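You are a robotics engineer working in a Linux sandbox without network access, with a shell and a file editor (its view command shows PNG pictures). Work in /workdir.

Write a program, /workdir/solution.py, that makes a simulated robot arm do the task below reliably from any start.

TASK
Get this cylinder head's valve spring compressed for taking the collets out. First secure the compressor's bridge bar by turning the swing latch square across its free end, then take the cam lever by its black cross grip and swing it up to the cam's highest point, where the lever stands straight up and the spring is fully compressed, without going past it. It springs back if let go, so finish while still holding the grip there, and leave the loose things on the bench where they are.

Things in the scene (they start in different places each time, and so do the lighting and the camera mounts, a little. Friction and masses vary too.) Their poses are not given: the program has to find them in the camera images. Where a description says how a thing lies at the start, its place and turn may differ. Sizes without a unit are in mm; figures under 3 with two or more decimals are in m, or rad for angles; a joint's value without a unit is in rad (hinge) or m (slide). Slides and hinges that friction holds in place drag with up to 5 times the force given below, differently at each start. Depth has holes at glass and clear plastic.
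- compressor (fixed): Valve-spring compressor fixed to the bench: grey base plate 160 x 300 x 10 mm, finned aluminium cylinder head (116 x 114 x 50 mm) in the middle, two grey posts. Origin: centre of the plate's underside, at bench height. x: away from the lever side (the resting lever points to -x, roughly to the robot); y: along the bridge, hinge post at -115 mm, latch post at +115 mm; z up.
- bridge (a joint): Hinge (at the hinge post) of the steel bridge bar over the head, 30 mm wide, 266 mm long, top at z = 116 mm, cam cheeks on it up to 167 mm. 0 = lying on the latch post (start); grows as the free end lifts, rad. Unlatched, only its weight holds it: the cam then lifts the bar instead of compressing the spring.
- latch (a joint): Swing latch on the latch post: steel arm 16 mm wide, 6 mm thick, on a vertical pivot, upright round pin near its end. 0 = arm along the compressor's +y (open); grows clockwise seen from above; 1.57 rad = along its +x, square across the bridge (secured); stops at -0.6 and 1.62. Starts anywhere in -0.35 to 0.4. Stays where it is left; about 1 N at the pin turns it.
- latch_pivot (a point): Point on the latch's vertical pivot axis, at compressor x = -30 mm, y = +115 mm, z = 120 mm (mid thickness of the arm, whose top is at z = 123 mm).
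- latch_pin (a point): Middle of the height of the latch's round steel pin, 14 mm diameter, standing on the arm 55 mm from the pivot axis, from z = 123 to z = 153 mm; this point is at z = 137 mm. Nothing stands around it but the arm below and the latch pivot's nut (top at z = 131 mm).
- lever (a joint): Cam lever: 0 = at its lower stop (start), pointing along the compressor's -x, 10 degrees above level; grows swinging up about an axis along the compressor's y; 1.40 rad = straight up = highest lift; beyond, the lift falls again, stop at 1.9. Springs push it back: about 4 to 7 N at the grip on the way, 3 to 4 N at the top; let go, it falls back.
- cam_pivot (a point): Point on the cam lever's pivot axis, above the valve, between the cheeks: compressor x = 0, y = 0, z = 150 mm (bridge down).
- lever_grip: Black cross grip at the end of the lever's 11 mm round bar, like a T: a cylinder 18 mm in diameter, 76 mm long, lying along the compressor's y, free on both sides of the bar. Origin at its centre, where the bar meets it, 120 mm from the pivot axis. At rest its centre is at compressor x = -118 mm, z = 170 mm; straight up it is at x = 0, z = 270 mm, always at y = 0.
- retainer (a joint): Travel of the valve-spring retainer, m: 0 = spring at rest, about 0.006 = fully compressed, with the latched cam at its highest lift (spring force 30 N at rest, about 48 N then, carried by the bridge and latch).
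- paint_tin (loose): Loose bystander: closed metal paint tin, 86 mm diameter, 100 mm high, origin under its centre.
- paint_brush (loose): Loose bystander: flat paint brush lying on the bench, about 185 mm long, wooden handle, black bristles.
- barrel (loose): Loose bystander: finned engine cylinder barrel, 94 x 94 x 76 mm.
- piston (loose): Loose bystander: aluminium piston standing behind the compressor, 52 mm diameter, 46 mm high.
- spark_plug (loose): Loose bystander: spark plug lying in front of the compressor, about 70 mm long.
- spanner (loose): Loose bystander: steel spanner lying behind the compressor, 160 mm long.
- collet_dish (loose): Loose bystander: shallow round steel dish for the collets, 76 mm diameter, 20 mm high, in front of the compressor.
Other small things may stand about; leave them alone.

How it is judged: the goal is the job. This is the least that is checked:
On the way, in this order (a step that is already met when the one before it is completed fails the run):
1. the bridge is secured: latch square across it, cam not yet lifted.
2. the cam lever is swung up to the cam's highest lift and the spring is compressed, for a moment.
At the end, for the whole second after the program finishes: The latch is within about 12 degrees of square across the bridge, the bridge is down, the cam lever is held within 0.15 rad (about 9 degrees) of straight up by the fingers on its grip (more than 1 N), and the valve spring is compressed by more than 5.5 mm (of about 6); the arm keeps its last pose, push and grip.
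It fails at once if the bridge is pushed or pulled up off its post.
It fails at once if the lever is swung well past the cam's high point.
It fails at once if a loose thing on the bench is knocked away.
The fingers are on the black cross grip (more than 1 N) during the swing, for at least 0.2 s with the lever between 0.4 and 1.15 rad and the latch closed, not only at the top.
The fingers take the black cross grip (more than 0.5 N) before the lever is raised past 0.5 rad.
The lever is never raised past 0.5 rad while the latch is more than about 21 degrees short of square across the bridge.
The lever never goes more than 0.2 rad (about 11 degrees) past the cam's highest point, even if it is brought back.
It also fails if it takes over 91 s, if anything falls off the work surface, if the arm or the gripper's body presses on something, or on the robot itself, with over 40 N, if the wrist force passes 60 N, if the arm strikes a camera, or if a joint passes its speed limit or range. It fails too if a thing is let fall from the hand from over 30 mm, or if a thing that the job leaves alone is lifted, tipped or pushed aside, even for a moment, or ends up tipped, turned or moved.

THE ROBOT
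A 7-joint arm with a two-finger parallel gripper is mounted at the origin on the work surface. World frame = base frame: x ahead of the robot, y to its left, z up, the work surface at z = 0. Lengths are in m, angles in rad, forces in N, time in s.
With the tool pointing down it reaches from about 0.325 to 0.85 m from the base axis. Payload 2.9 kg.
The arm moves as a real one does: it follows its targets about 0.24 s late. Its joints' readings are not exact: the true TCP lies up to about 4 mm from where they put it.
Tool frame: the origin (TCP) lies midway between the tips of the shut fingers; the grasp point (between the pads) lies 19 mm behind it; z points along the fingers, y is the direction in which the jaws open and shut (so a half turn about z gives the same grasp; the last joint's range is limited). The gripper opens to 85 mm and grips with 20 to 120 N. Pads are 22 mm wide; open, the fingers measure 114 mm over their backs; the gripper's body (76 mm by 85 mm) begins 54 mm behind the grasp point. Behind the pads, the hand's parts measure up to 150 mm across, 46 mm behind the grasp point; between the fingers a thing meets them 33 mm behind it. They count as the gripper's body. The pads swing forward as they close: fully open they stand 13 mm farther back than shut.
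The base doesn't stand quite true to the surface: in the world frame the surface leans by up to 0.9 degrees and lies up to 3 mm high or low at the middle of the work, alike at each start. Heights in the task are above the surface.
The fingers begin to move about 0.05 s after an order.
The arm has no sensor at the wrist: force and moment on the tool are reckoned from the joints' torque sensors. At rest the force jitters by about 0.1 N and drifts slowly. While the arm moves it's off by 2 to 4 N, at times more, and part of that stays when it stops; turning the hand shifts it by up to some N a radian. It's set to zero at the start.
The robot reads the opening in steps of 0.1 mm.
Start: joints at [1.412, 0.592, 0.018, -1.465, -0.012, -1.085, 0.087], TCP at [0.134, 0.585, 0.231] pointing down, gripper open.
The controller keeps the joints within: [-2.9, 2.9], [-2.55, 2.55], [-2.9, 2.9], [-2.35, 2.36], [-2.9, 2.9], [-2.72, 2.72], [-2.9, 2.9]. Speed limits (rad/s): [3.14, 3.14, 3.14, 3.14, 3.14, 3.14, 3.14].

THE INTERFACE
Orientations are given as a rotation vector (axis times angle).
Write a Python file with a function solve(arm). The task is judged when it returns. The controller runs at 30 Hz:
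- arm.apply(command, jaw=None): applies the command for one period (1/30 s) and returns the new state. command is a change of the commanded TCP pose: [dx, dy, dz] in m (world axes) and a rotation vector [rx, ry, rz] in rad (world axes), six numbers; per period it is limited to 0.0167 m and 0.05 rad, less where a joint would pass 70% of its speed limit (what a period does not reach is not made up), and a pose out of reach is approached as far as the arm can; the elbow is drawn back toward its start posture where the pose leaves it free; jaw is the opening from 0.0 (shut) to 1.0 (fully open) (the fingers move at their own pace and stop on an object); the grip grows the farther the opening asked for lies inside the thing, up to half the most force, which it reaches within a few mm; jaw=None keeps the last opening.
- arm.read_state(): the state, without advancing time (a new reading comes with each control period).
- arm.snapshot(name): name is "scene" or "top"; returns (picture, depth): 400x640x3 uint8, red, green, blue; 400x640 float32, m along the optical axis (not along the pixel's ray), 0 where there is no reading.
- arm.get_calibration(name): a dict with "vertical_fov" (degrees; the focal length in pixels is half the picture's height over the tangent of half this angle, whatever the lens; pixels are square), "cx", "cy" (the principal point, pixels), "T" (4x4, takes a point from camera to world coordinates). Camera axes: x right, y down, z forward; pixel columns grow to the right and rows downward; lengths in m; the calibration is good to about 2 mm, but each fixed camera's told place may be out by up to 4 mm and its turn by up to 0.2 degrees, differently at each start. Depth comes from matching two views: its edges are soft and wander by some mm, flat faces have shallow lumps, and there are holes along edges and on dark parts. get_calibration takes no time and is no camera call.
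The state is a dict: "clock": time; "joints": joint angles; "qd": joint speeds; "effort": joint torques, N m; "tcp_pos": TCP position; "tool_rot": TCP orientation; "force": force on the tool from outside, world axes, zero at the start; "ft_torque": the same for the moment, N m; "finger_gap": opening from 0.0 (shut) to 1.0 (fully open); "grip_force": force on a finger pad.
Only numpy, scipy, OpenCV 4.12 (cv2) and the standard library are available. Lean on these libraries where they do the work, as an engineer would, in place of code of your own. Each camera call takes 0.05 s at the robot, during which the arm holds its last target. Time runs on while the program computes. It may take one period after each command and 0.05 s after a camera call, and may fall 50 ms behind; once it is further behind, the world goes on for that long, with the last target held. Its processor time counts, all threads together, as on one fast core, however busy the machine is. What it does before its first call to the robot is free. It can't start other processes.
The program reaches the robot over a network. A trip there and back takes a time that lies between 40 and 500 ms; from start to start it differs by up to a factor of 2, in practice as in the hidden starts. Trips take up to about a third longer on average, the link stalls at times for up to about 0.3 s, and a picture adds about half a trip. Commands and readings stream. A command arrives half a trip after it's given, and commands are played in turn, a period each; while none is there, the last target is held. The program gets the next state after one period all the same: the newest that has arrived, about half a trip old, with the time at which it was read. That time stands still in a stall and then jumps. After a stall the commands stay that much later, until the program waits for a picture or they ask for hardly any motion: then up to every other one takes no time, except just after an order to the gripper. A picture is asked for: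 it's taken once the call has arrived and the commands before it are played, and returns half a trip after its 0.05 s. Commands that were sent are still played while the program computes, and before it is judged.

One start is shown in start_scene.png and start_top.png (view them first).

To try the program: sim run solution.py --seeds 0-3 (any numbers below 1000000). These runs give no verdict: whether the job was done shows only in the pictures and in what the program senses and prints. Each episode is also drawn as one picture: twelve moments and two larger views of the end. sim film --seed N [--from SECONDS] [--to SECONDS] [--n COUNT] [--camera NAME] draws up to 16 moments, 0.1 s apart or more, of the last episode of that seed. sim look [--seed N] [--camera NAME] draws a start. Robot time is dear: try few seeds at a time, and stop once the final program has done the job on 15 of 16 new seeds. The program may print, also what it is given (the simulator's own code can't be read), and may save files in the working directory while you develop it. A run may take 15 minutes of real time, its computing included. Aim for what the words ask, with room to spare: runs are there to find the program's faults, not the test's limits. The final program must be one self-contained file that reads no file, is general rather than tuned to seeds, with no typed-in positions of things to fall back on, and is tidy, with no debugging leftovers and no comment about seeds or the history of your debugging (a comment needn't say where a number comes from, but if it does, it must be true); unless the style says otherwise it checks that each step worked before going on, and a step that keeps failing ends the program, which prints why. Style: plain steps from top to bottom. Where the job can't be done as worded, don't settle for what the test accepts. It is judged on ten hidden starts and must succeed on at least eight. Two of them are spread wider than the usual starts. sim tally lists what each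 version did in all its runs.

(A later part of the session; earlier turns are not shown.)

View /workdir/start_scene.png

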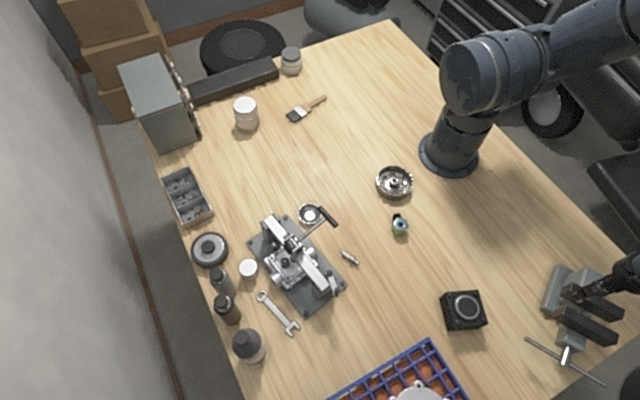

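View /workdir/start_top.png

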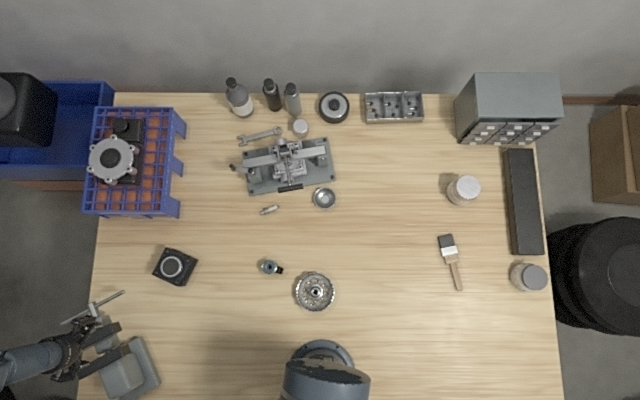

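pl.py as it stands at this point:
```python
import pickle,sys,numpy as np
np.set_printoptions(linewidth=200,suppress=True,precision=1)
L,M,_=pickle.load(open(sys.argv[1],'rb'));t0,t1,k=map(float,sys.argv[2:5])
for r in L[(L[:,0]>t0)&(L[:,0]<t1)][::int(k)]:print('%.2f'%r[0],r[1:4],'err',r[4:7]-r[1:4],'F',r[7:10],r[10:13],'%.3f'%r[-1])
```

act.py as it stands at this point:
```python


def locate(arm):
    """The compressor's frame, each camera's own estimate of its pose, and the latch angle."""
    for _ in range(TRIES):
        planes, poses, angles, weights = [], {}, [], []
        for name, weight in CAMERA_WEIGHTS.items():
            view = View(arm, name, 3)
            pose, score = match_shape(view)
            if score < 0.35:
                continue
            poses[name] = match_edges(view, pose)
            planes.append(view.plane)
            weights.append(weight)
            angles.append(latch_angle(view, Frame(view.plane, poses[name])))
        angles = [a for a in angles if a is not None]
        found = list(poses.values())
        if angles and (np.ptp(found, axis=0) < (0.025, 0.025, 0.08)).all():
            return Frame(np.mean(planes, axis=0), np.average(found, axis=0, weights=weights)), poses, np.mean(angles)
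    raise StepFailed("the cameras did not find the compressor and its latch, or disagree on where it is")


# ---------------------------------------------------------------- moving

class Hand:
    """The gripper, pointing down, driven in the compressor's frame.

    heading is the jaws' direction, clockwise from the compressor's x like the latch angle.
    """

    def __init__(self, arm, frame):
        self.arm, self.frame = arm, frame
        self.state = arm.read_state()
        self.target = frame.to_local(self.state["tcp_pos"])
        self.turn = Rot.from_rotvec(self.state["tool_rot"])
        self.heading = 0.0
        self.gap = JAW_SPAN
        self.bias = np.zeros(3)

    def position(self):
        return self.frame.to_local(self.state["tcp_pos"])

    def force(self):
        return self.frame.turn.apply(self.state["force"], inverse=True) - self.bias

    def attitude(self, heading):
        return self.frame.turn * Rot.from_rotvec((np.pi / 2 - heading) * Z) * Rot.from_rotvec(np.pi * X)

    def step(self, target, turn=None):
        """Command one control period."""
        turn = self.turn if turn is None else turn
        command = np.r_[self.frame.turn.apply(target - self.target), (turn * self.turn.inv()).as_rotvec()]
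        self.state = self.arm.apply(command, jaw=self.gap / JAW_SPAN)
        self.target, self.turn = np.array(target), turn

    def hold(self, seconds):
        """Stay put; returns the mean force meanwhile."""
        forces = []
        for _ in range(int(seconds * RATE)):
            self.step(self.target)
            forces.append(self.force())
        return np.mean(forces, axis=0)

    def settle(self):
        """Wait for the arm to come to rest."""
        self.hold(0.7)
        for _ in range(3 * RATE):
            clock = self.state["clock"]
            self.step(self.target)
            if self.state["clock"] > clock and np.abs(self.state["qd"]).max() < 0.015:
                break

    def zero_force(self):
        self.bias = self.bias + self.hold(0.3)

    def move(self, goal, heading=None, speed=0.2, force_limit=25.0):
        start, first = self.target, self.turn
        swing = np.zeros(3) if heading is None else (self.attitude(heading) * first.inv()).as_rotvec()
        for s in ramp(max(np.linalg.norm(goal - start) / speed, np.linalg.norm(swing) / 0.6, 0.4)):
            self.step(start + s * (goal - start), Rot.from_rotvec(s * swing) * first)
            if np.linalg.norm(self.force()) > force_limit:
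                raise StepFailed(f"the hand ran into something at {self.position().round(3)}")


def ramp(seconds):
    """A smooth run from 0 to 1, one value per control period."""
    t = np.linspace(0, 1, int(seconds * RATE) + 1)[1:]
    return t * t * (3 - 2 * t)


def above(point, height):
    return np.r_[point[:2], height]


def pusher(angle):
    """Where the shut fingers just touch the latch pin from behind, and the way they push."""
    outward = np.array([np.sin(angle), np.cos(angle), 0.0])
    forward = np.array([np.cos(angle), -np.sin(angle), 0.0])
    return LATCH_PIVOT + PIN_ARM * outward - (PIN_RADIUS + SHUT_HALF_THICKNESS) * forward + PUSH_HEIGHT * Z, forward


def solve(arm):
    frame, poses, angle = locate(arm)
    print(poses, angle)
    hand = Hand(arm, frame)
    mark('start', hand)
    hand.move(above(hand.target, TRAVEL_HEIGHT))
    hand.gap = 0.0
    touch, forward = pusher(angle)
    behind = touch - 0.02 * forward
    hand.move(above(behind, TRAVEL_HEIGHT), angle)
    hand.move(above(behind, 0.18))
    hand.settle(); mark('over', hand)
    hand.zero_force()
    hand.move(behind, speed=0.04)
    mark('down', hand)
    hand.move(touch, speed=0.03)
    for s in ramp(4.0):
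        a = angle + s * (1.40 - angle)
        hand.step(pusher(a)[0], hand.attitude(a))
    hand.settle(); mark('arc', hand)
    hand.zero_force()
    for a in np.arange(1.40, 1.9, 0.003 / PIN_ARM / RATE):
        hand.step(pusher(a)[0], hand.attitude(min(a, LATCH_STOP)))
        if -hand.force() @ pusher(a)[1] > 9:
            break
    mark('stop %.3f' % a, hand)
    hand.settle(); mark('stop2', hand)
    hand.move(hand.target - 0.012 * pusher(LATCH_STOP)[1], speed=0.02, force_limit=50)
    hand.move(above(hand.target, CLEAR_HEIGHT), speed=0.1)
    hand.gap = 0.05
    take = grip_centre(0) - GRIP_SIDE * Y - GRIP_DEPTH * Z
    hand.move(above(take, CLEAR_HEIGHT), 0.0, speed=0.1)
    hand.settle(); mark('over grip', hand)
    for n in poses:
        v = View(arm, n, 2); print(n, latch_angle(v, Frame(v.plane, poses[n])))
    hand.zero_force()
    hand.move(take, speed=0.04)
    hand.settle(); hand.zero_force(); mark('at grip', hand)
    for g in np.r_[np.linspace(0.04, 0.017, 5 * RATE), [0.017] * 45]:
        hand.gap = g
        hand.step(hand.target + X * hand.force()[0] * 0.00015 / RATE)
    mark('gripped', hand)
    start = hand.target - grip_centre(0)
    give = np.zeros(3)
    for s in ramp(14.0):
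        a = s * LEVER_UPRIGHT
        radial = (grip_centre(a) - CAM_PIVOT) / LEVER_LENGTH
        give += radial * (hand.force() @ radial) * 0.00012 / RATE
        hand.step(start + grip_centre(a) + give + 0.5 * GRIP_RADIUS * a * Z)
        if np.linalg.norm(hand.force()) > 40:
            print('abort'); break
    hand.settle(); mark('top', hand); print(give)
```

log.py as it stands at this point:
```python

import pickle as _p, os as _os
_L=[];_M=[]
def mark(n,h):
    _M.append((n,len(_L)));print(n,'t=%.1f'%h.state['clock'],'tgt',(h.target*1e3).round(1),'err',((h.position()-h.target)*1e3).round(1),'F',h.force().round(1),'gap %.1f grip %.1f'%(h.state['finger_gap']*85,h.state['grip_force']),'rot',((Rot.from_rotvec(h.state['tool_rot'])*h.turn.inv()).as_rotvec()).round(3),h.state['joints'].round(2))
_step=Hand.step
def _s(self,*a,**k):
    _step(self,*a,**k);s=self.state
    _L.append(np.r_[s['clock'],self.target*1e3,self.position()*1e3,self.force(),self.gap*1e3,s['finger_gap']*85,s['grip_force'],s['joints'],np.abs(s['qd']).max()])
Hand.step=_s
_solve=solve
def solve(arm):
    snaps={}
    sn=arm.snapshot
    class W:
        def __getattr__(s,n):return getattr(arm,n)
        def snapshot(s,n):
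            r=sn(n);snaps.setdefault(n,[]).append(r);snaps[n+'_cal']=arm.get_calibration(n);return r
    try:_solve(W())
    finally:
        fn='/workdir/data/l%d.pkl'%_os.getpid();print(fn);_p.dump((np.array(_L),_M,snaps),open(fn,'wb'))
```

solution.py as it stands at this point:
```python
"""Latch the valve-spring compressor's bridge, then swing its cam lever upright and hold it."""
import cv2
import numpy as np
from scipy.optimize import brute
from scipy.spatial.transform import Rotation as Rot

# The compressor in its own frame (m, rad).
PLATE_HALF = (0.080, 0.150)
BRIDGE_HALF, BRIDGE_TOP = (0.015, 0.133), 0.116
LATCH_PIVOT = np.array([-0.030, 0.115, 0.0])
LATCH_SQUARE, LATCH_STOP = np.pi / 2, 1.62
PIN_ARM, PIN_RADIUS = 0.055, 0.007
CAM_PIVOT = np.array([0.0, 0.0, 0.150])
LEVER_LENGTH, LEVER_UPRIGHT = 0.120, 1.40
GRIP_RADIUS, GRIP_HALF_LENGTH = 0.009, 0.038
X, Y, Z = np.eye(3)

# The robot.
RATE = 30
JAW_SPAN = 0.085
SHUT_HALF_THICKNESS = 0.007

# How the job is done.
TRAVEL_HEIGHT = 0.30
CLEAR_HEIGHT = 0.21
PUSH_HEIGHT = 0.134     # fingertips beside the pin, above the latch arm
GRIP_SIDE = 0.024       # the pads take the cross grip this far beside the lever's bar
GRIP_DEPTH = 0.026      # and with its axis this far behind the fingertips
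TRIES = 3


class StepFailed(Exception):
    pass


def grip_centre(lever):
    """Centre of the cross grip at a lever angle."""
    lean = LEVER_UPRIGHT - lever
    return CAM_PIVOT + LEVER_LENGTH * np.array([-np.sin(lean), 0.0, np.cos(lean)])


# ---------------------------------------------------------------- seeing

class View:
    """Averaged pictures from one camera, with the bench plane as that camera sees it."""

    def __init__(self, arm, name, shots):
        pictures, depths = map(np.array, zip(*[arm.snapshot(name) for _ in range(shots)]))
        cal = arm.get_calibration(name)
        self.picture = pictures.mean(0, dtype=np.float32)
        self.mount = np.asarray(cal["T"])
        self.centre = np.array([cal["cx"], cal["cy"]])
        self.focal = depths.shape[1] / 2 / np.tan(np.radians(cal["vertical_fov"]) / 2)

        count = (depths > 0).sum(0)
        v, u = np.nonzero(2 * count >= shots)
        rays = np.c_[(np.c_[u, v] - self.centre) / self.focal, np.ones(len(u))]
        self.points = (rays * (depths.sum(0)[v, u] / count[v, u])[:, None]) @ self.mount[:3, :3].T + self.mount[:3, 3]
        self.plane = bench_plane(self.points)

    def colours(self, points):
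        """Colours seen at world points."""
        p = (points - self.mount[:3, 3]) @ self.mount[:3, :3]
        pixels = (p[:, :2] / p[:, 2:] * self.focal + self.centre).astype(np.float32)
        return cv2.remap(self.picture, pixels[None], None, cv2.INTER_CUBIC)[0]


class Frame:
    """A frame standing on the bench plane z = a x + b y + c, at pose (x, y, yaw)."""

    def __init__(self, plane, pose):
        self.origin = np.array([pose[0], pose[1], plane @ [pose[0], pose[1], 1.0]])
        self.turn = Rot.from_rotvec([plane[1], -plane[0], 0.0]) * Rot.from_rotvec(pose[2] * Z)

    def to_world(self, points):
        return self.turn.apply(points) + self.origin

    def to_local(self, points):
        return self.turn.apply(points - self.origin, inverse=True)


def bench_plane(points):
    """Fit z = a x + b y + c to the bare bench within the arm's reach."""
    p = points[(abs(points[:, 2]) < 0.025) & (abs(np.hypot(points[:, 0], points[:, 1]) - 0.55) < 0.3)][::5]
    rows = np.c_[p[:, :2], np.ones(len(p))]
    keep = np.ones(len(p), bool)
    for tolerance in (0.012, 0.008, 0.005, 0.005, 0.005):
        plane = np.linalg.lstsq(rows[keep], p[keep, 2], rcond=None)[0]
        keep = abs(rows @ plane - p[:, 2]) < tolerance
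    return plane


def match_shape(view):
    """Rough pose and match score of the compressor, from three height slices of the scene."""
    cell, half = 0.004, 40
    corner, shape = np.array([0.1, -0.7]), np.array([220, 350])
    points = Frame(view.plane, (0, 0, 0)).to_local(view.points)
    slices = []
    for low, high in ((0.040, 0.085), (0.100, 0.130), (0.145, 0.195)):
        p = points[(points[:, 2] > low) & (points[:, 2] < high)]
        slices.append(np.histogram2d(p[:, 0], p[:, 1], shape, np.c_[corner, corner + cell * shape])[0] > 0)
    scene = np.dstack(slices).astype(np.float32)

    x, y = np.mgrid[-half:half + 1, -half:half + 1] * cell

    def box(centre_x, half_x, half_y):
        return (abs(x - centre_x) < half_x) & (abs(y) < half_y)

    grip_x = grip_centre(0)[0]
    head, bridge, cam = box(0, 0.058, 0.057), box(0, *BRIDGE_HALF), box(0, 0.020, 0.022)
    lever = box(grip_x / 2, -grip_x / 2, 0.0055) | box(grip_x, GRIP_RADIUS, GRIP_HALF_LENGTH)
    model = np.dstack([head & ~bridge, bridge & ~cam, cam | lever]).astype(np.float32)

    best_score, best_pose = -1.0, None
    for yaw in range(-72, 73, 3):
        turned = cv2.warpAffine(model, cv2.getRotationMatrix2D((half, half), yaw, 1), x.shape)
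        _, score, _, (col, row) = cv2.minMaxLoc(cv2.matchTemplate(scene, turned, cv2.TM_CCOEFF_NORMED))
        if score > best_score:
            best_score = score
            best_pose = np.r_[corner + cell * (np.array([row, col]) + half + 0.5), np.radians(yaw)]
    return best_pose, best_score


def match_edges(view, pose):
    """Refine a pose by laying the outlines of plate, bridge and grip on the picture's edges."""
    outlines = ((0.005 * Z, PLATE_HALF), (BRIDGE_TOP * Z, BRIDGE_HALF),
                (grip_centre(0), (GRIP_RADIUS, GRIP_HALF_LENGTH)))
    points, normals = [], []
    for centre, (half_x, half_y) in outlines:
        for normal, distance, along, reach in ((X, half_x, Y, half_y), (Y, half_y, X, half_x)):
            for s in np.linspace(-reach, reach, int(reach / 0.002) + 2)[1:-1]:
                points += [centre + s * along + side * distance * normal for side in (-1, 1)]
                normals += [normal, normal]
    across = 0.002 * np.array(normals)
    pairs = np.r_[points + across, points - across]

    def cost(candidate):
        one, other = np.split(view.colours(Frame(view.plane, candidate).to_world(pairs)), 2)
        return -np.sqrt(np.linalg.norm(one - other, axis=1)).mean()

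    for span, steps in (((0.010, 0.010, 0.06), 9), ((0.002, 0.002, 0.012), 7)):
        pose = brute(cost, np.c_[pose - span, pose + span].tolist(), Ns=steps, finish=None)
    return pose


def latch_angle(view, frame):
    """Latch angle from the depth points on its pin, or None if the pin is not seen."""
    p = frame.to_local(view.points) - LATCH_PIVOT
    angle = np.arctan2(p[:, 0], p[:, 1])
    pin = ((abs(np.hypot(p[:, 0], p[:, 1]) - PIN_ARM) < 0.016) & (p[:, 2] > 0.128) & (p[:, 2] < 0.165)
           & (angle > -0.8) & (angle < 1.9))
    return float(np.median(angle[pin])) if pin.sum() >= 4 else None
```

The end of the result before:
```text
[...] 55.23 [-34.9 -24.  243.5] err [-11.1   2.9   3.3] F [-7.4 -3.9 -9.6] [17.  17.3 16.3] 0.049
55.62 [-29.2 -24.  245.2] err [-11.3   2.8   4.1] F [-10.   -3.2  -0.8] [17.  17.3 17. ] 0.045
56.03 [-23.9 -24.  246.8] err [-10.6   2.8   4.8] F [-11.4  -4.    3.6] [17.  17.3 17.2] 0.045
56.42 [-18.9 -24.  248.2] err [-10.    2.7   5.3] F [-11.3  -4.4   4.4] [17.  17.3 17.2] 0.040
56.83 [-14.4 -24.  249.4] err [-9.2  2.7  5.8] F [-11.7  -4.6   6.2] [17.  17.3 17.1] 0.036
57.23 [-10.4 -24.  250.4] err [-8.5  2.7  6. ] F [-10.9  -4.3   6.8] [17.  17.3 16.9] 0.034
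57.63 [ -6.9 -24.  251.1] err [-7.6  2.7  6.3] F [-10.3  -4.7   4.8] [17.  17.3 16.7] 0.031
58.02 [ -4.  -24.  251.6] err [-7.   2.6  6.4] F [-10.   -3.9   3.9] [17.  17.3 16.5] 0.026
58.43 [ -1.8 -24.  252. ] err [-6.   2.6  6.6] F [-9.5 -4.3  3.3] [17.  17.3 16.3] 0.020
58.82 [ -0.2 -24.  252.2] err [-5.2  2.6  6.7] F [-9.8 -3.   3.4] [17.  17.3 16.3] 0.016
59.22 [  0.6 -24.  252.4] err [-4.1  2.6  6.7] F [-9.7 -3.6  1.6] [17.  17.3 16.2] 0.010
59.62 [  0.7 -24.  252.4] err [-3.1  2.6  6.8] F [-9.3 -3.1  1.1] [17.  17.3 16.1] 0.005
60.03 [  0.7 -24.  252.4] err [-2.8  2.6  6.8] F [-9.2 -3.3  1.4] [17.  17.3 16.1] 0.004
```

```bash
cd /workdir; python3 - <<'E'
s=open('see.py').read()
a=s.index('# How the job is done.');b=s.index('class StepFailed')
s=s[:a]+'''# How the job is done. Heights are those of the fingertips above the bench.
TRAVEL_HEIGHT = 0.30    # over the things on the bench
CLEAR_HEIGHT = 0.21     # over the compressor with its lever at rest
PUSH_HEIGHT = 0.135     # beside the latch pin, above the latch arm
GRIP_SIDE = 0.026       # the pads take the cross grip this far beside the lever's bar
GRIP_DEPTH = 0.028      # and this far behind their tips, as it rolls outward in the swing
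GRIP_GAP = 0.017        # a light hold, so that the cross grip can turn between the pads
CAMERA_WEIGHTS = {"top": 2.0, "scene": 1.0}
TRIES = 3


'''+s[b:]
s+='''

def locate(arm):
    """The compressor's frame, each camera's own estimate of its pose, and the latch angle."""
    for _ in range(TRIES):
        poses, planes, angles = {}, [], []
        for name in CAMERA_WEIGHTS:
            view = View(arm, name, 3)
            pose, score = match_shape(view)
            if score > 0.35:
                poses[name] = match_edges(view, pose)
                planes.append(view.plane)
                angles.append(latch_angle(view, poses[name]))
        found = list(poses.values())
        angles = [a for a in angles if a is not None]
        if angles and (np.ptp(found, axis=0) < (0.030, 0.030, 0.10)).all():
            pose = np.average(found, axis=0, weights=[CAMERA_WEIGHTS[name] for name in poses])
            return Frame(np.mean(planes, axis=0), pose), poses, np.mean(angles)
    raise StepFailed("the cameras do not find the compressor and its latch, or disagree on where it is")


# ---------------------------------------------------------------- moving

class Hand:
    """The gripper, pointing down, driven in the compressor's frame.

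    A heading is the jaws' direction, clockwise from the compressor's x seen from above.
    """

    def __init__(self, arm, frame):
        self.arm, self.frame = arm, frame
        self.state = arm.read_state()
        self.target = self.position()
        self.turn = Rot.from_rotvec(self.state["tool_rot"])
        self.gap = JAW_SPAN
        self.bias = np.zeros(3)

    def position(self):
        return self.frame.to_local(self.state["tcp_pos"])

    def force(self):
        return self.frame.turn.apply(self.state["force"], inverse=True) - self.bias

    def holds_grip(self):
        gap = self.state["finger_gap"] * JAW_SPAN
        return abs(gap - 2 * GRIP_RADIUS) < 0.003 and self.state["grip_force"] > 5.0

    def attitude(self, heading):
        return self.frame.turn * Rot.from_rotvec((np.pi / 2 - heading) * Z) * Rot.from_rotvec(np.pi * X)

    def step(self, target, turn=None):
        """Command one control period."""
        turn = self.turn if turn is None else turn
        command = np.r_[self.frame.turn.apply(target - self.target), (turn * self.turn.inv()).as_rotvec()]
        self.state = self.arm.apply(command, jaw=self.gap / JAW_SPAN)
        self.target, self.turn = target, turn

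    def hold(self, seconds):
        """Stay put; returns the mean force meanwhile."""
        forces = []
        for _ in range(int(seconds * RATE)):
            self.step(self.target)
            forces.append(self.force())
        return np.mean(forces, axis=0)

    def settle(self):
        """Wait until fresh readings show the hand at rest."""
        self.hold(0.6)
        for _ in range(8):
            clock, position = self.state["clock"], self.position()
            self.hold(0.3)
            if self.state["clock"] > clock + 0.2 and np.linalg.norm(self.position() - position) < 0.0007:
                return

    def zero(self):
        """In free air: come to rest, then take out the force's bias and the target's offset."""
        self.settle()
        self.bias = self.bias + self.hold(0.3)
        self.target = self.position()

    def move(self, goal, heading=None, speed=0.1, force_limit=np.inf):
        """Move in a straight line; returns False if stopped by a force over the limit."""
        start, first = self.target, self.turn
        swing = np.zeros(3) if heading is None else (self.attitude(heading) * first.inv()).as_rotvec()
        for s in ramp(max(np.linalg.norm(goal - start) / speed, np.linalg.norm(swing) / 0.7, 0.4)):
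            self.step(start + s * (goal - start), Rot.from_rotvec(s * swing) * first)
            if np.linalg.norm(self.force()) > force_limit:
                return False
        return True

    def lower(self, goal):
        """Go down to a point; returns False if the fingers land on something."""
        return self.move(goal, speed=0.025, force_limit=12.0) and self.hold(0.7)[2] < 10.0

    def rise(self, height):
        self.move(above(self.target, height))


def ramp(seconds):
    """A smooth run from 0 to 1, one value per control period."""
    t = np.linspace(0, 1, int(seconds * RATE) + 1)[1:]
    return t * t * (3 - 2 * t)


def above(point, height):
    return np.r_[point[:2], height]


def give_way(hand, direction, dead_band):
    """One period's yielding along a direction, to the part of the force beyond a dead band."""
    force = hand.force() @ direction
    return direction * (force - np.clip(force, -dead_band, dead_band)) * 0.0003 / RATE


# ---------------------------------------------------------------- the steps

def pusher(angle):
    """Where the shut fingers just touch the latch pin from behind, and the way they push it."""
    outward = np.array([np.sin(angle), np.cos(angle), 0.0])
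    forward = np.array([np.cos(angle), -np.sin(angle), 0.0])
    point = LATCH_PIVOT + PIN_ARM * outward - (PIN_RADIUS + SHUT_HALF_THICKNESS) * forward
    return above(point, PUSH_HEIGHT), forward


def push_latch(hand, angle):
    """Push the pin round with the shut fingers; returns whether the latch's stop was felt."""
    touch, forward = pusher(angle)
    behind = touch - 0.022 * forward
    hand.gap = 0.0
    hand.move(above(behind, hand.target[2]), angle, speed=0.2)
    hand.move(above(behind, 0.175))
    hand.zero()
    if not hand.lower(behind):
        return False
    hand.move(touch, speed=0.03)

    near_stop = max(angle, LATCH_STOP - 0.25)
    for s in ramp(0.5 + 2.5 * (near_stop - angle)):
        a = angle + s * (near_stop - angle)
        hand.step(pusher(a)[0], hand.attitude(a))
        if np.linalg.norm(hand.force()) > 30.0:
            return False
    hand.settle()

    resting = hand.hold(0.3)
    felt = False
    for a in np.arange(near_stop, LATCH_STOP + 0.35, 0.005 / PIN_ARM / RATE):
        heading = min(a, LATCH_STOP)
        point, forward = pusher(heading)
        hand.step(point + PIN_ARM * (a - heading) * forward, hand.attitude(heading))
        if (resting - hand.force()) @ forward > 8.0:
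            felt = True
            break
    hand.move(hand.target - 0.015 * forward, speed=0.03)
    hand.hold(0.3)
    return felt


def secure_bridge(arm, hand, poses, angle):
    """Turn the latch to its stop, then look at it from clear of it, above the cross grip."""
    for _ in range(TRIES):
        felt = push_latch(hand, angle)
        hand.rise(CLEAR_HEIGHT)
        hand.move(above(grip_centre(0) - GRIP_SIDE * Y, CLEAR_HEIGHT), 0.0)
        hand.settle()
        seen = latch_angle(View(arm, "scene", 2), poses.get("scene", poses.get("top")))
        print(f"latch: stop felt {felt}, seen at {'no angle' if seen is None else f'{seen:.2f} rad'}")
        if felt and (seen is None or seen > LATCH_STOP - 0.3):
            return
        if seen is not None:
            angle = min(seen, LATCH_STOP - 0.3)
    raise StepFailed("the latch does not go square across the bridge")


def take_grip(hand):
    """Close the jaws on the cross grip, letting it centre the hand between them."""
    goal = grip_centre(0) - GRIP_SIDE * Y - GRIP_DEPTH * Z
    for _ in range(TRIES):
        hand.gap = 0.050
        hand.move(above(goal, 0.195))
        hand.zero()
        if hand.lower(goal):
            hand.zero()
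            for gap in np.r_[np.linspace(0.040, GRIP_GAP, 3 * RATE), np.full(2 * RATE, GRIP_GAP)]:
                hand.gap = gap
                hand.step(hand.target + give_way(hand, X, 2.0))
            if hand.holds_grip():
                return
        hand.gap = 0.050
        hand.hold(0.5)
        hand.rise(CLEAR_HEIGHT)
    raise StepFailed("the fingers do not get hold of the cross grip")


def swing_lever(hand):
    """Carry the grip along its arc to upright, yielding along the lever, and check it is there."""
    upright_x = hand.position()[0] - grip_centre(0)[0]
    offset = hand.target - grip_centre(0)
    for s in ramp(12.0):
        centre = grip_centre(s * LEVER_UPRIGHT)
        offset = offset + give_way(hand, (centre - CAM_PIVOT) / LEVER_LENGTH, 8.0)
        hand.step(centre + offset)
        if np.linalg.norm(hand.force()) > 42.0:
            raise StepFailed("the lever jams in the swing")
        if not hand.holds_grip():
            raise StepFailed("the cross grip slipped from the fingers in the swing")

    for _ in range(TRIES):
        hand.settle()
        short = upright_x - hand.position()[0]
        if abs(short) < 0.002:
            break
        hand.move(hand.target + np.clip(short, -0.006, 0.006) * X, speed=0.01)
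    hand.settle()
    lean = (hand.position()[0] - upright_x) / LEVER_LENGTH
    if not hand.holds_grip() or abs(lean) > 0.06:
        raise StepFailed(f"the lever is not held upright (the hand is {lean:+.2f} rad from there)")
    print(f"lever: held {lean:+.3f} rad from upright with {hand.state['grip_force']:.0f} N")


def solve(arm):
    try:
        frame, poses, angle = locate(arm)
        hand = Hand(arm, frame)
        hand.rise(TRAVEL_HEIGHT)
        secure_bridge(arm, hand, poses, angle)
        take_grip(hand)
        swing_lever(hand)
    except StepFailed as reason:
        print(f"Stopped: {reason}.")
'''
s=s.replace('def latch_angle(view, frame):','def latch_angle(view, pose):').replace('p = frame.to_local(view.points) - LATCH_PIVOT','p = Frame(view.plane, pose).to_local(view.points) - LATCH_PIVOT').replace('LATCH_SQUARE, LATCH_STOP = np.pi / 2, 1.62','LATCH_STOP = 1.62')
open('solution.py','w').write(s)
l=open('log.py').read()
l=l.replace("_solve=solve","""def _wrap(n,hi):
    f=globals()[n]
    def g(*a):
        r=f(*a)
        if hi is None: print(r[1],r[2]); _M.append(r[1])
        else: mark(n,a[hi])
        return r
    globals()[n]=g
_wrap('locate',None);_wrap('push_latch',0);_wrap('take_grip',0);_wrap('swing_lever',0)
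_solve=solve""").replace("    try:_solve(W())","""    try:
        _solve(W());v=View(W(),'scene',2);P=Frame(v.plane,_M[0]['scene']).to_local(v.points)
        g=P[(abs(P[:,0])<.04)&(P[:,1]>.012)&(P[:,1]<.04)&(P[:,2]>.25)&(P[:,2]<.285)]
        print('seen grip',len(g),np.median(g,0).round(4) if len(g) else None,'latch',latch_angle(v,_M[0]['scene']))
        L=np.array(_L);i=[m[1] for m in _M[1:] if m[0]=='push_latch'][-1];print('stop at',L[i-60:i,4:7][np.argmin(L[i-60:i,5])].round(1),'Fmax',np.linalg.norm(L[_M[-2][1]:,7:10],axis=1).max().round(1),'min grip',L[_M[-2][1]:,12].min().round(1))""")
open('log.py','w').write(l)
E
cat solution.py log.py > dev.py; sim run dev.py --seeds 1-3
```

```text
seed 1: ran (58.48 s, 0.94 s of it while the program computed)
  peaks (forces smoothed over 0.04 s; joint_speed as a share of its limit): {'wrist_N': 34.16, 'joint_speed': 0.39}
  printed:
    {'top': array([ 0.55483333, -0.01883333,  0.30315927]), 'scene': array([ 0.56133333, -0.02666667,  0.28815927])} -0.09197747280764629
    push_latch t=22.1 tgt [ 26.3 140.5 135. ] err [  1.  -10.6   0.9] F [-9.5  0.7 -2.7] gap -0.0 grip 1.2 rot [ 0.001 -0.008 -0.01 ] [ 0.35  0.67 -0.1  -1.64  0.1  -0.83 -0.04]
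    latch: stop felt True, seen at 1.57 rad
    take_grip t=39.6 tgt [-115.8  -25.1  141.7] err [ 1.2 -0.8  0.8] F [ 5.5 -1.7  1.9] gap 17.4 grip 18.9 rot [ 0.006 -0.    -0.001] [ 0.01  0.54 -0.13 -1.9   0.12 -0.73 -2.06]
    lever: held +0.002 rad from upright with 18 N
    swing_lever t=56.2 tgt [  7.3 -25.1 252.7] err [-3.4 -0.8  1.1] F [ -5.  -10.8   9.6] gap 17.3 grip 17.7 rot [ 0.002  0.008 -0.004] [ 0.    0.54 -0.01 -1.49  0.01 -1.13 -1.88]
    seen grip 48 [0.0028 0.0244 0.2729] latch 1.57844826176709
    stop at [ 25.2 129.4 134.3] Fmax 32.7 min grip 16.1
    /workdir/data/l3807.pkl
seed 2: ran (59.71 s, 0.85 s of it while the program computed)
  peaks (forces smoothed over 0.04 s; joint_speed as a share of its limit): {'wrist_N': 27.47, 'joint_speed': 0.36}
  printed:
    {'top': array([ 0.585     ,  0.03066667, -0.20943951]), 'scene': array([ 0.578     ,  0.0365    , -0.22443951])} 0.1267871410898565
    push_latch t=23.3 tgt [ 26.4 141.2 135. ] err [-0.4 -8.9  2. ] F [-1.7 15.   0.4] gap -0.0 grip 7.9 rot [ 0.002 -0.009 -0.001] [ 0.3   0.8   0.01 -1.36 -0.   -0.98  0.58]
    latch: stop felt True, seen at 1.62 rad
    take_grip t=42.1 tgt [-120.1  -26.7  141.9] err [1.  0.5 0.6] F [-0.3 -0.1  0.5] gap 17.4 grip 19.0 rot [ 0.006 -0.003 -0.001] [ 0.25  0.54 -0.13 -1.9   0.12 -0.71 -1.3 ]
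    lever: held +0.003 rad from upright with 18 N
    swing_lever t=57.2 tgt [ -1.7 -26.7 248.1] err [ 1.2 -0.3  5.1] F [-9.  -2.9 10.2] gap 17.3 grip 18.4 rot [ 0.005 -0.007 -0.002] [ 0.09  0.54 -0.   -1.5   0.01 -1.1  -1.28]
    seen grip 36 [0.0004 0.0257 0.2742] latch 1.6198343089169198
    stop at [ 25.9 132.2 137. ] Fmax 28.5 min grip 16.7
    /workdir/data/l3810.pkl
seed 3: ran (60.98 s, 0.88 s of it while the program computed)
  peaks (forces smoothed over 0.04 s; joint_speed as a share of its limit): {'wrist_N': 26.48, 'joint_speed': 0.37}
  printed:
    {'top': array([ 0.60833333, -0.01766667, -0.04535988]), 'scene': array([ 0.60816667, -0.013     , -0.06735988])} -0.3023207600832473
    push_latch t=24.3 tgt [ 25.8 142.4 135. ] err [ 0.1 -9.6  0.6] F [-3.  12.3  2.5] gap -0.0 grip 6.4 rot [ 0.004 -0.007  0.005] [ 0.24  0.8   0.   -1.36  0.01 -0.98  0.32]
    latch: stop felt True, seen at 1.60 rad
    take_grip t=43.0 tgt [-119.9  -26.1  141.8] err [1.2 0.1 0.5] F [ 3.2 -0.3  0.1] gap 17.4 grip 18.7 rot [ 0.006 -0.002 -0.001] [ 0.09  0.57 -0.1  -1.83  0.09 -0.75 -1.58]
    lever: held -0.010 rad from upright with 17 N
    swing_lever t=58.3 tgt [  2.7 -26.1 249.2] err [-4.3 -0.5  2.8] F [-7.9 -9.8  9.3] gap 17.3 grip 17.4 rot [ 0.004  0.006 -0.002] [-0.02  0.59  0.03 -1.39 -0.01 -1.17 -1.5 ]
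    seen grip 37 [1.000e-04 2.400e-02 2.752e-01] latch 1.5933445511479378
    stop at [ 25.8 132.7 135.6] Fmax 26.8 min grip 17.0
    /workdir/data/l3809.pkl
seed 1 drawn, picture: /workdir/pics/film_8_1.png
seed 2 drawn, picture: /workdir/pics/film_8_2.png
seed 3 drawn, picture: /workdir/pics/film_8_3.png
3 run
```

```bash
cd /workdir; python3 pl.py data/l3807.pkl 34 58 12; python3 pl.py data/l3810.pkl 17 27 8; cat > z.py <<'E'
import pickle,sys,cv2,numpy as np
from solution import *
out=[]
for fn in sys.argv[1:]:
    L,M,S=pickle.load(open(fn,'rb'));c=S['scene_cal'];p=M[0]['scene'];T=c['T'];f=200/np.tan(np.radians(c['vertical_fov'])/2)
    q=(np.array([p[0],p[1]+.02,.2])-T[:3,3])@T[:3,:3];u,v=int(q[0]/q[2]*f+c['cx']),int(q[1]/q[2]*f+c['cy'])
    im=np.mean([x[0] for x in S['scene'][-2:]],0).astype('u1');im=np.pad(im,((80,80),(80,80),(0,0)))
    out.append(cv2.resize(im[v+20:v+170,u+25:u+145,::-1],None,fx=4,fy=4,interpolation=cv2.INTER_CUBIC))
while len(out)%4 and len(out)>4:out.append(out[0]*0)
cv2.imwrite('v.png',np.vstack([np.hstack(out[i:i+4]) for i in range(0,len(out),4)]))
E
python3 z.py data/l3807.pkl data/l3810.pkl data/l3809.pkl
```

View /workdir/v.png

```text
34.02 [-118.3  -26.   142.4] err [-1.6  0.7 -0.4] F [-1.7 -0.6  2. ] [50. 50.  0.] 0.007
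34.42 [-118.3  -26.   142.4] err [-2.   0.8 -0.6] F [-1.8 -0.6  2.4] [50. 50.  0.] 0.005
34.80 [-120.5  -25.1  141.7] err [ 0.8 -0.3  0.3] F [ 0.8 -0.5 -0. ] [39. 50.  0.] 0.027
35.23 [-120.5  -25.1  141.7] err [ 1.8 -0.7  0.7] F [ 0.8  0.2 -0.1] [35.9 38.1  0. ] 0.004
35.62 [-120.5  -25.1  141.7] err [ 2.  -0.8  0.7] F [ 0.7  0.2 -0.2] [32.8 35.1  0. ] 0.005
36.02 [-120.5  -25.1  141.7] err [ 2.  -0.8  0.7] F [0.5 0.3 0.1] [29.7 31.9  0. ] 0.003
36.42 [-120.5  -25.1  141.7] err [ 2.1 -0.9  0.7] F [0.5 0.3 0. ] [26.6 28.8  0. ] 0.003
36.83 [-120.5  -25.1  141.7] err [ 2.1 -0.9  0.7] F [0.4 0.2 0.1] [23.5 25.6  0.2] 0.009
37.22 [-120.3  -25.1  141.7] err [ 3.2 -0.8  1. ] F [ 7.7 -1.8 -2.8] [20.4 22.8  3.6] 0.005
37.62 [-119.3  -25.1  141.7] err [ 3.7 -0.8  1.3] F [11.2 -1.6 -4.1] [17.3 19.7  5.1] 0.004
38.02 [-118.1  -25.1  141.7] err [ 3.6 -0.9  1.2] F [10.3 -0.7 -3.1] [17.  17.4 18.6] 0.004
38.43 [-117.3  -25.1  141.7] err [ 2.7 -0.9  1.1] F [ 7.5 -2.  -1.7] [17.  17.4 18.7] 0.005
38.82 [-116.7  -25.1  141.7] err [ 2.2 -0.8  1. ] F [ 5.9 -2.5 -0.3] [17.  17.4 18.8] 0.004
39.22 [-116.3  -25.1  141.7] err [ 1.7 -0.8  0.9] F [ 5.1 -3.2  1. ] [17.  17.4 18.8] 0.004
39.61 [-115.8  -25.1  141.7] err [ 1.2 -0.8  0.8] F [ 5.7 -1.7  1.7] [17.  17.4 18.9] 0.002
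40.03 [-115.7  -25.1  142.1] err [ 1.  -0.8  0.4] F [ 5.3 -2.4  1.9] [17.  17.4 18.9] 0.003
40.41 [-115.5  -25.1  143.6] err [ 0.8 -0.8 -1.1] F [ 3.6 -2.5  1.7] [17.  17.4 18.9] 0.003
40.79 [-115.   -25.1  146.1] err [ 0.3 -0.7 -3.2] F [ 4.7 -4.8 -1.8] [17.  17.4 18.6] 0.009
41.22 [-114.2  -25.1  149.4] err [-0.4 -0.5 -5.7] F [ 5.1 -7.8 -2.6] [17.  17.4 18.6] 0.015
41.63 [-113.2  -25.1  153.5] err [-1.4 -0.4 -8.7] F [  4.1 -10.6  -3.4] [17.  17.4 18.5] 0.021
42.00 [-111.7  -25.1  158.2] err [ -2.4  -0.2 -11.1] F [  4.1 -13.8  -6.1] [17.  17.4 18.4] 0.032
42.41 [-109.9  -25.1  163.5] err [ -3.4  -0.3 -11.9] F [  2.7 -14.5  -7.2] [17.  17.4 18.3] 0.035
42.82 [-107.5  -25.1  169.3] err [ -4.6  -0.3 -12.5] F [  0.6 -15.3  -9.8] [17.  17.4 18.2] 0.039
43.23 [-104.6  -25.1  175.5] err [ -5.9  -0.4 -13. ] F [ -0.8 -13.   -9.7] [17.  17.4 18.1] 0.045
43.61 [-101.2  -25.1  181.8] err [ -7.5  -0.5 -13.6] F [  0.7 -12.5 -10.5] [17.  17.3 18.1] 0.051
44.02 [-97.1 -25.1 188.3] err [ -9.1  -0.6 -13.7] F [  0.1 -11.3  -8.9] [17.  17.3 18. ] 0.049
44.42 [-92.5 -25.1 194.7] err [-10.9  -0.9 -13.6] F [-0.2 -6.6 -9.8] [17.  17.3 18. ] 0.053
44.79 [-87.3 -25.1 201. ] err [-13.2  -1.  -14.2] F [ -2.2  -6.8 -10.2] [17.  17.3 18.1] 0.057
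45.23 [-81.6 -25.1 207. ] err [-15.1  -1.  -13.6] F [-7.4 -7.1 -5.7] [17.  17.3 18.3] 0.055
45.62 [-75.4 -25.1 212.6] err [-17.4  -1.1 -13.3] F [-11.7  -6.7  -1.9] [17.  17.3 18.6] 0.057
45.99 [-69.  -25.1 218. ] err [-20.   -1.2 -13.4] F [-18.   -5.8   3.5] [17.  17.3 19.2] 0.056
46.42 [-62.7 -25.1 223.7] err [-21.1  -1.3 -12.8] F [-23.7  -5.6  10.7] [17.  17.3 19.9] 0.056
46.82 [-56.7 -25.1 229.5] err [-21.5  -1.4 -12.6] F [-25.6  -5.6  16.1] [17.  17.3 20.3] 0.054
47.23 [-50.6 -25.1 235.1] err [-20.7  -1.4 -11.7] F [-25.9  -5.8  18.3] [17.  17.3 20.2] 0.055
47.62 [-44.4 -25.1 240.2] err [-19.3  -1.4 -10.5] F [-22.7  -8.1  18.6] [17.  17.3 19.6] 0.056
48.03 [-38.1 -25.1 244.3] err [-16.3  -1.3  -8.1] F [-14.7  -9.7  14.4] [17.  17.3 18.3] 0.055
48.43 [-31.6 -25.1 246.7] err [-13.3  -1.2  -4.8] F [ -6.2 -14.4   1. ] [17.  17.3 16.9] 0.050
48.82 [-25.4 -25.1 248. ] err [-11.5  -1.   -2.1] F [ -3.4 -18.4  -8.5] [17.  17.3 16.5] 0.046
49.23 [-19.8 -25.1 249. ] err [-11.8  -1.2  -1. ] F [ -6.4 -15.7   1.2] [17.  17.3 17.1] 0.042
49.63 [-14.7 -25.1 249.6] err [-11.1  -1.4   0.2] F [ -8.8 -15.    8.4] [17.  17.3 17.7] 0.039
50.03 [-10.4 -25.1 250.5] err [-10.1  -1.3   0.5] F [ -9.3 -14.1  12.9] [17.  17.3 18.1] 0.030
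50.42 [ -7.  -25.1 251.5] err [-8.9 -1.2  0.3] F [ -9.6 -13.2  14.8] [17.  17.3 18.2] 0.028
50.83 [ -4.3 -25.1 252.3] err [-7.6 -1.1  0.3] F [ -8.  -14.3  12.1] [17.  17.3 17.8] 0.021
51.23 [ -2.7 -25.1 252.7] err [-6.5 -1.1  0.4] F [ -7.1 -13.8   9.4] [17.  17.3 17.6] 0.015
51.60 [ -2.  -25.1 252.7] err [-5.3 -1.   0.7] F [ -7.4 -13.6   8.4] [17.  17.3 17.5] 0.011
52.02 [ -2.  -25.1 252.7] err [-4.4 -1.   0.8] F [ -7.1 -13.4   7.2] [17.  17.3 17.4] 0.004
52.41 [ -2.  -25.1 252.7] err [-4.1 -1.   0.8] F [ -7.2 -13.2   8.6] [17.  17.3 17.5] 0.005
52.83 [  0.5 -25.1 252.7] err [-6.4 -1.   0.8] F [ -7.1 -13.    9.4] [17.  17.3 17.6] 0.001
53.23 [  4.  -25.1 252.7] err [-7.7 -1.   1.1] F [ -6.  -12.4   7.1] [17.  17.3 17.3] 0.039
53.62 [  4.  -25.1 252.7] err [-4.1 -0.9  1.1] F [ -7.2 -12.4   9.6] [17.  17.3 17.6] 0.011
54.03 [  4.  -25.1 252.7] err [-3.7 -0.9  1.1] F [ -7.7 -11.4  10.4] [17.  17.3 17.7] 0.004
54.42 [  7.2 -25.1 252.7] err [-6.7 -0.9  1.1] F [ -7.7 -11.6  10.8] [17.  17.3 17.7] 0.016
54.83 [  7.3 -25.1 252.7] err [-4.5 -0.9  1.2] F [ -6.3 -12.1  10.1] [17.  17.3 17.7] 0.023
55.23 [  7.3 -25.1 252.7] err [-3.7 -0.8  1.1] F [ -5.7 -11.2   8.8] [17.  17.3 17.6] 0.003
55.63 [  7.3 -25.1 252.7] err [-3.6 -0.9  1.1] F [ -5.6 -11.    9.2] [17.  17.3 17.7] 0.001
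56.02 [  7.3 -25.1 252.7] err [-3.5 -0.9  1.1] F [ -5.7 -10.9   9.8] [17.  17.3 17.7] 0.002
17.02 [ 21.1 139.7 135. ] err [-2.7  7.5  1.6] F [-5.7  2.3 -1.3] [ 0. -0.  2.] 0.252
17.29 [ 21.1 139.7 135. ] err [-0.8  4.2  1.7] F [-6.   3.  -1.6] [ 0. -0.  2.] 0.146
17.57 [ 21.1 139.7 135. ] err [1.  1.4 1.4] F [-5.8  3.  -0.1] [ 0. -0.  2.] 0.075
17.84 [ 21.1 139.7 135. ] err [ 2.   1.3 -0.7] F [0.4 4.3 1.7] [ 0.  -0.   2.2] 0.071
18.10 [ 21.1 139.7 135. ] err [-0.3 -0.1 -0.2] F [ 0.2  4.3 -3.6] [ 0.  -0.   2.1] 0.050
18.33 [ 21.1 139.7 135. ] err [-1.1 -0.5  1. ] F [-2.3  4.  -3.4] [ 0.  -0.   1.7] 0.045
18.62 [ 21.1 139.7 135. ] err [-0.1 -0.2  1.8] F [-4.4  2.9 -1.5] [ 0.  -0.   1.4] 0.041
18.89 [ 21.1 139.7 135. ] err [ 0.6 -0.1  2. ] F [-3.9  2.5 -0.3] [ 0. -0.  1.] 0.036
19.17 [ 21.1 139.7 135. ] err [0.8 0.  2. ] F [-3.4  1.9  0. ] [ 0.  -0.   0.6] 0.033
19.41 [ 21.1 139.7 135. ] err [0.8 0.1 2. ] F [-2.6  1.5  0. ] [ 0.  -0.   0.4] 0.027
19.70 [ 21.1 139.7 135. ] err [0.7 0.1 1.9] F [-2.   1.  -0.3] [ 0.  -0.   0.1] 0.026
19.95 [ 21.6 138.6 135. ] err [-0.   1.3  1.8] F [-1.7  1.  -0.5] [0. 0. 0.] 0.026
20.23 [ 22.2 137.3 135. ] err [-0.6  2.7  1.8] F [-1.9  1.1 -0.7] [0. 0. 0.] 0.021
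20.49 [ 22.7 136.1 135. ] err [-0.9  3.7  1.9] F [-1.8  1.6 -0.8] [ 0.  -0.   0.4] 0.065
20.74 [ 23.2 134.8 135. ] err [-1.1  4.8  1.8] F [-3.   3.9 -0.3] [ 0.  -0.   1.8] 0.080
21.04 [ 23.7 133.5 135. ] err [-0.9  4.3  1.8] F [-3.2  5.8 -0. ] [ 0.  -0.   2.1] 0.084
21.27 [ 24.1 132.2 135. ] err [-0.8  4.4  1.8] F [-3.6  5.4  0.4] [ 0.  -0.   2.1] 0.083
21.57 [ 24.5 130.9 135. ] err [-0.7  4.2  1.8] F [-2.9  5.1  0.5] [ 0.  -0.   2.1] 0.083
21.82 [ 24.9 129.5 135. ] err [-0.6  4.3  1.8] F [-1.9  4.5  0.9] [ 0.  -0.   2.1] 0.083
22.10 [ 25.2 128.2 135. ] err [-0.6  4.7  1.8] F [-0.7  4.8  0.6] [ 0.  -0.   2.8] 0.082
22.35 [ 25.5 126.9 135. ] err [-0.6  5.8  1.9] F [-0.8  8.8  0.5] [ 0.  -0.   4.4] 0.085
22.63 [ 25.7 128.8 135. ] err [-0.4  3.7  1.9] F [-2.4 10.2 -0.2] [ 0.  -0.   5.9] 0.086
22.88 [ 26.3 139.6 135. ] err [-0.7 -7.3  1.9] F [-2.1 13.6 -0. ] [ 0.  -0.   7.4] 0.083
23.18 [ 26.4 141.2 135. ] err [-0.5 -9.   2. ] F [-2.  16.7 -0. ] [ 0.  -0.   8.8] 0.059
23.43 [ 26.4 141.2 141.5] err [-0.3 -8.8 -4.7] F [-2.5 10.7  1.7] [ 0.  -0.   5.8] 0.068
23.70 [ 26.4 141.2 177.6] err [  3.3  -7.9 -39. ] F [-2.7 -0.9  0.7] [ 0. -0.  0.] 0.059
23.92 [ 26.4 141.2 208.3] err [  2.8  -2.8 -67.9] F [-2.6 -1.   2.2] [0. 0. 0.] 0.040
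24.21 [ 23.3 137.6 210. ] err [  0.4   2.6 -62. ] F [-1.   0.1 -1. ] [0. 0. 0.] 0.234
24.51 [ 10.9 123.3 210. ] err [ 14.9  22.5 -13.9] F [-2.1  0.2 -0.7] [0. 0. 0.] 0.215
24.76 [ -8.4 101.  210. ] err [34.6 41.  -0.8] F [-2.6 -0.9 -0.2] [0. 0. 0.] 0.138
25.03 [-31.9  73.8 210. ] err [49.  57.2  3. ] F [-1.7 -0.5 -1.5] [0. 0. 0.] 0.493
25.28 [-56.9  44.9 210. ] err [60.8 70.1  3.9] F [-1.7  0.5 -2.4] [0. 0. 0.] 0.782
25.57 [-80.8  17.3 210. ] err [62.4 71.3  4.7] F [-0.5  0.   0.7] [0. 0. 0.] 1.013
25.83 [-100.7   -5.7  210. ] err [59.3 67.3  5.3] F [0.1 0.4 0.2] [0. 0. 0.] 1.108
26.09 [-114.1  -21.2  210. ] err [49.2 55.1  5.9] F [ 1.1  0.3 -0.8] [0. 0. 0.] 1.098
26.37 [-118.3  -26.   210. ] err [31.3 32.3  6.5] F [-1.1 -0.1 -0.7] [0. 0. 0.] 0.956
26.64 [-118.3  -26.   210. ] err [14.1 12.6  6.8] F [-0.2 -2.2 -0.1] [0. 0. 0.] 0.670
26.91 [-118.3  -26.   210. ] err [4.7 3.7 6.7] F [-0.3 -0.1  1.2] [0. 0. 0.] 0.273
```

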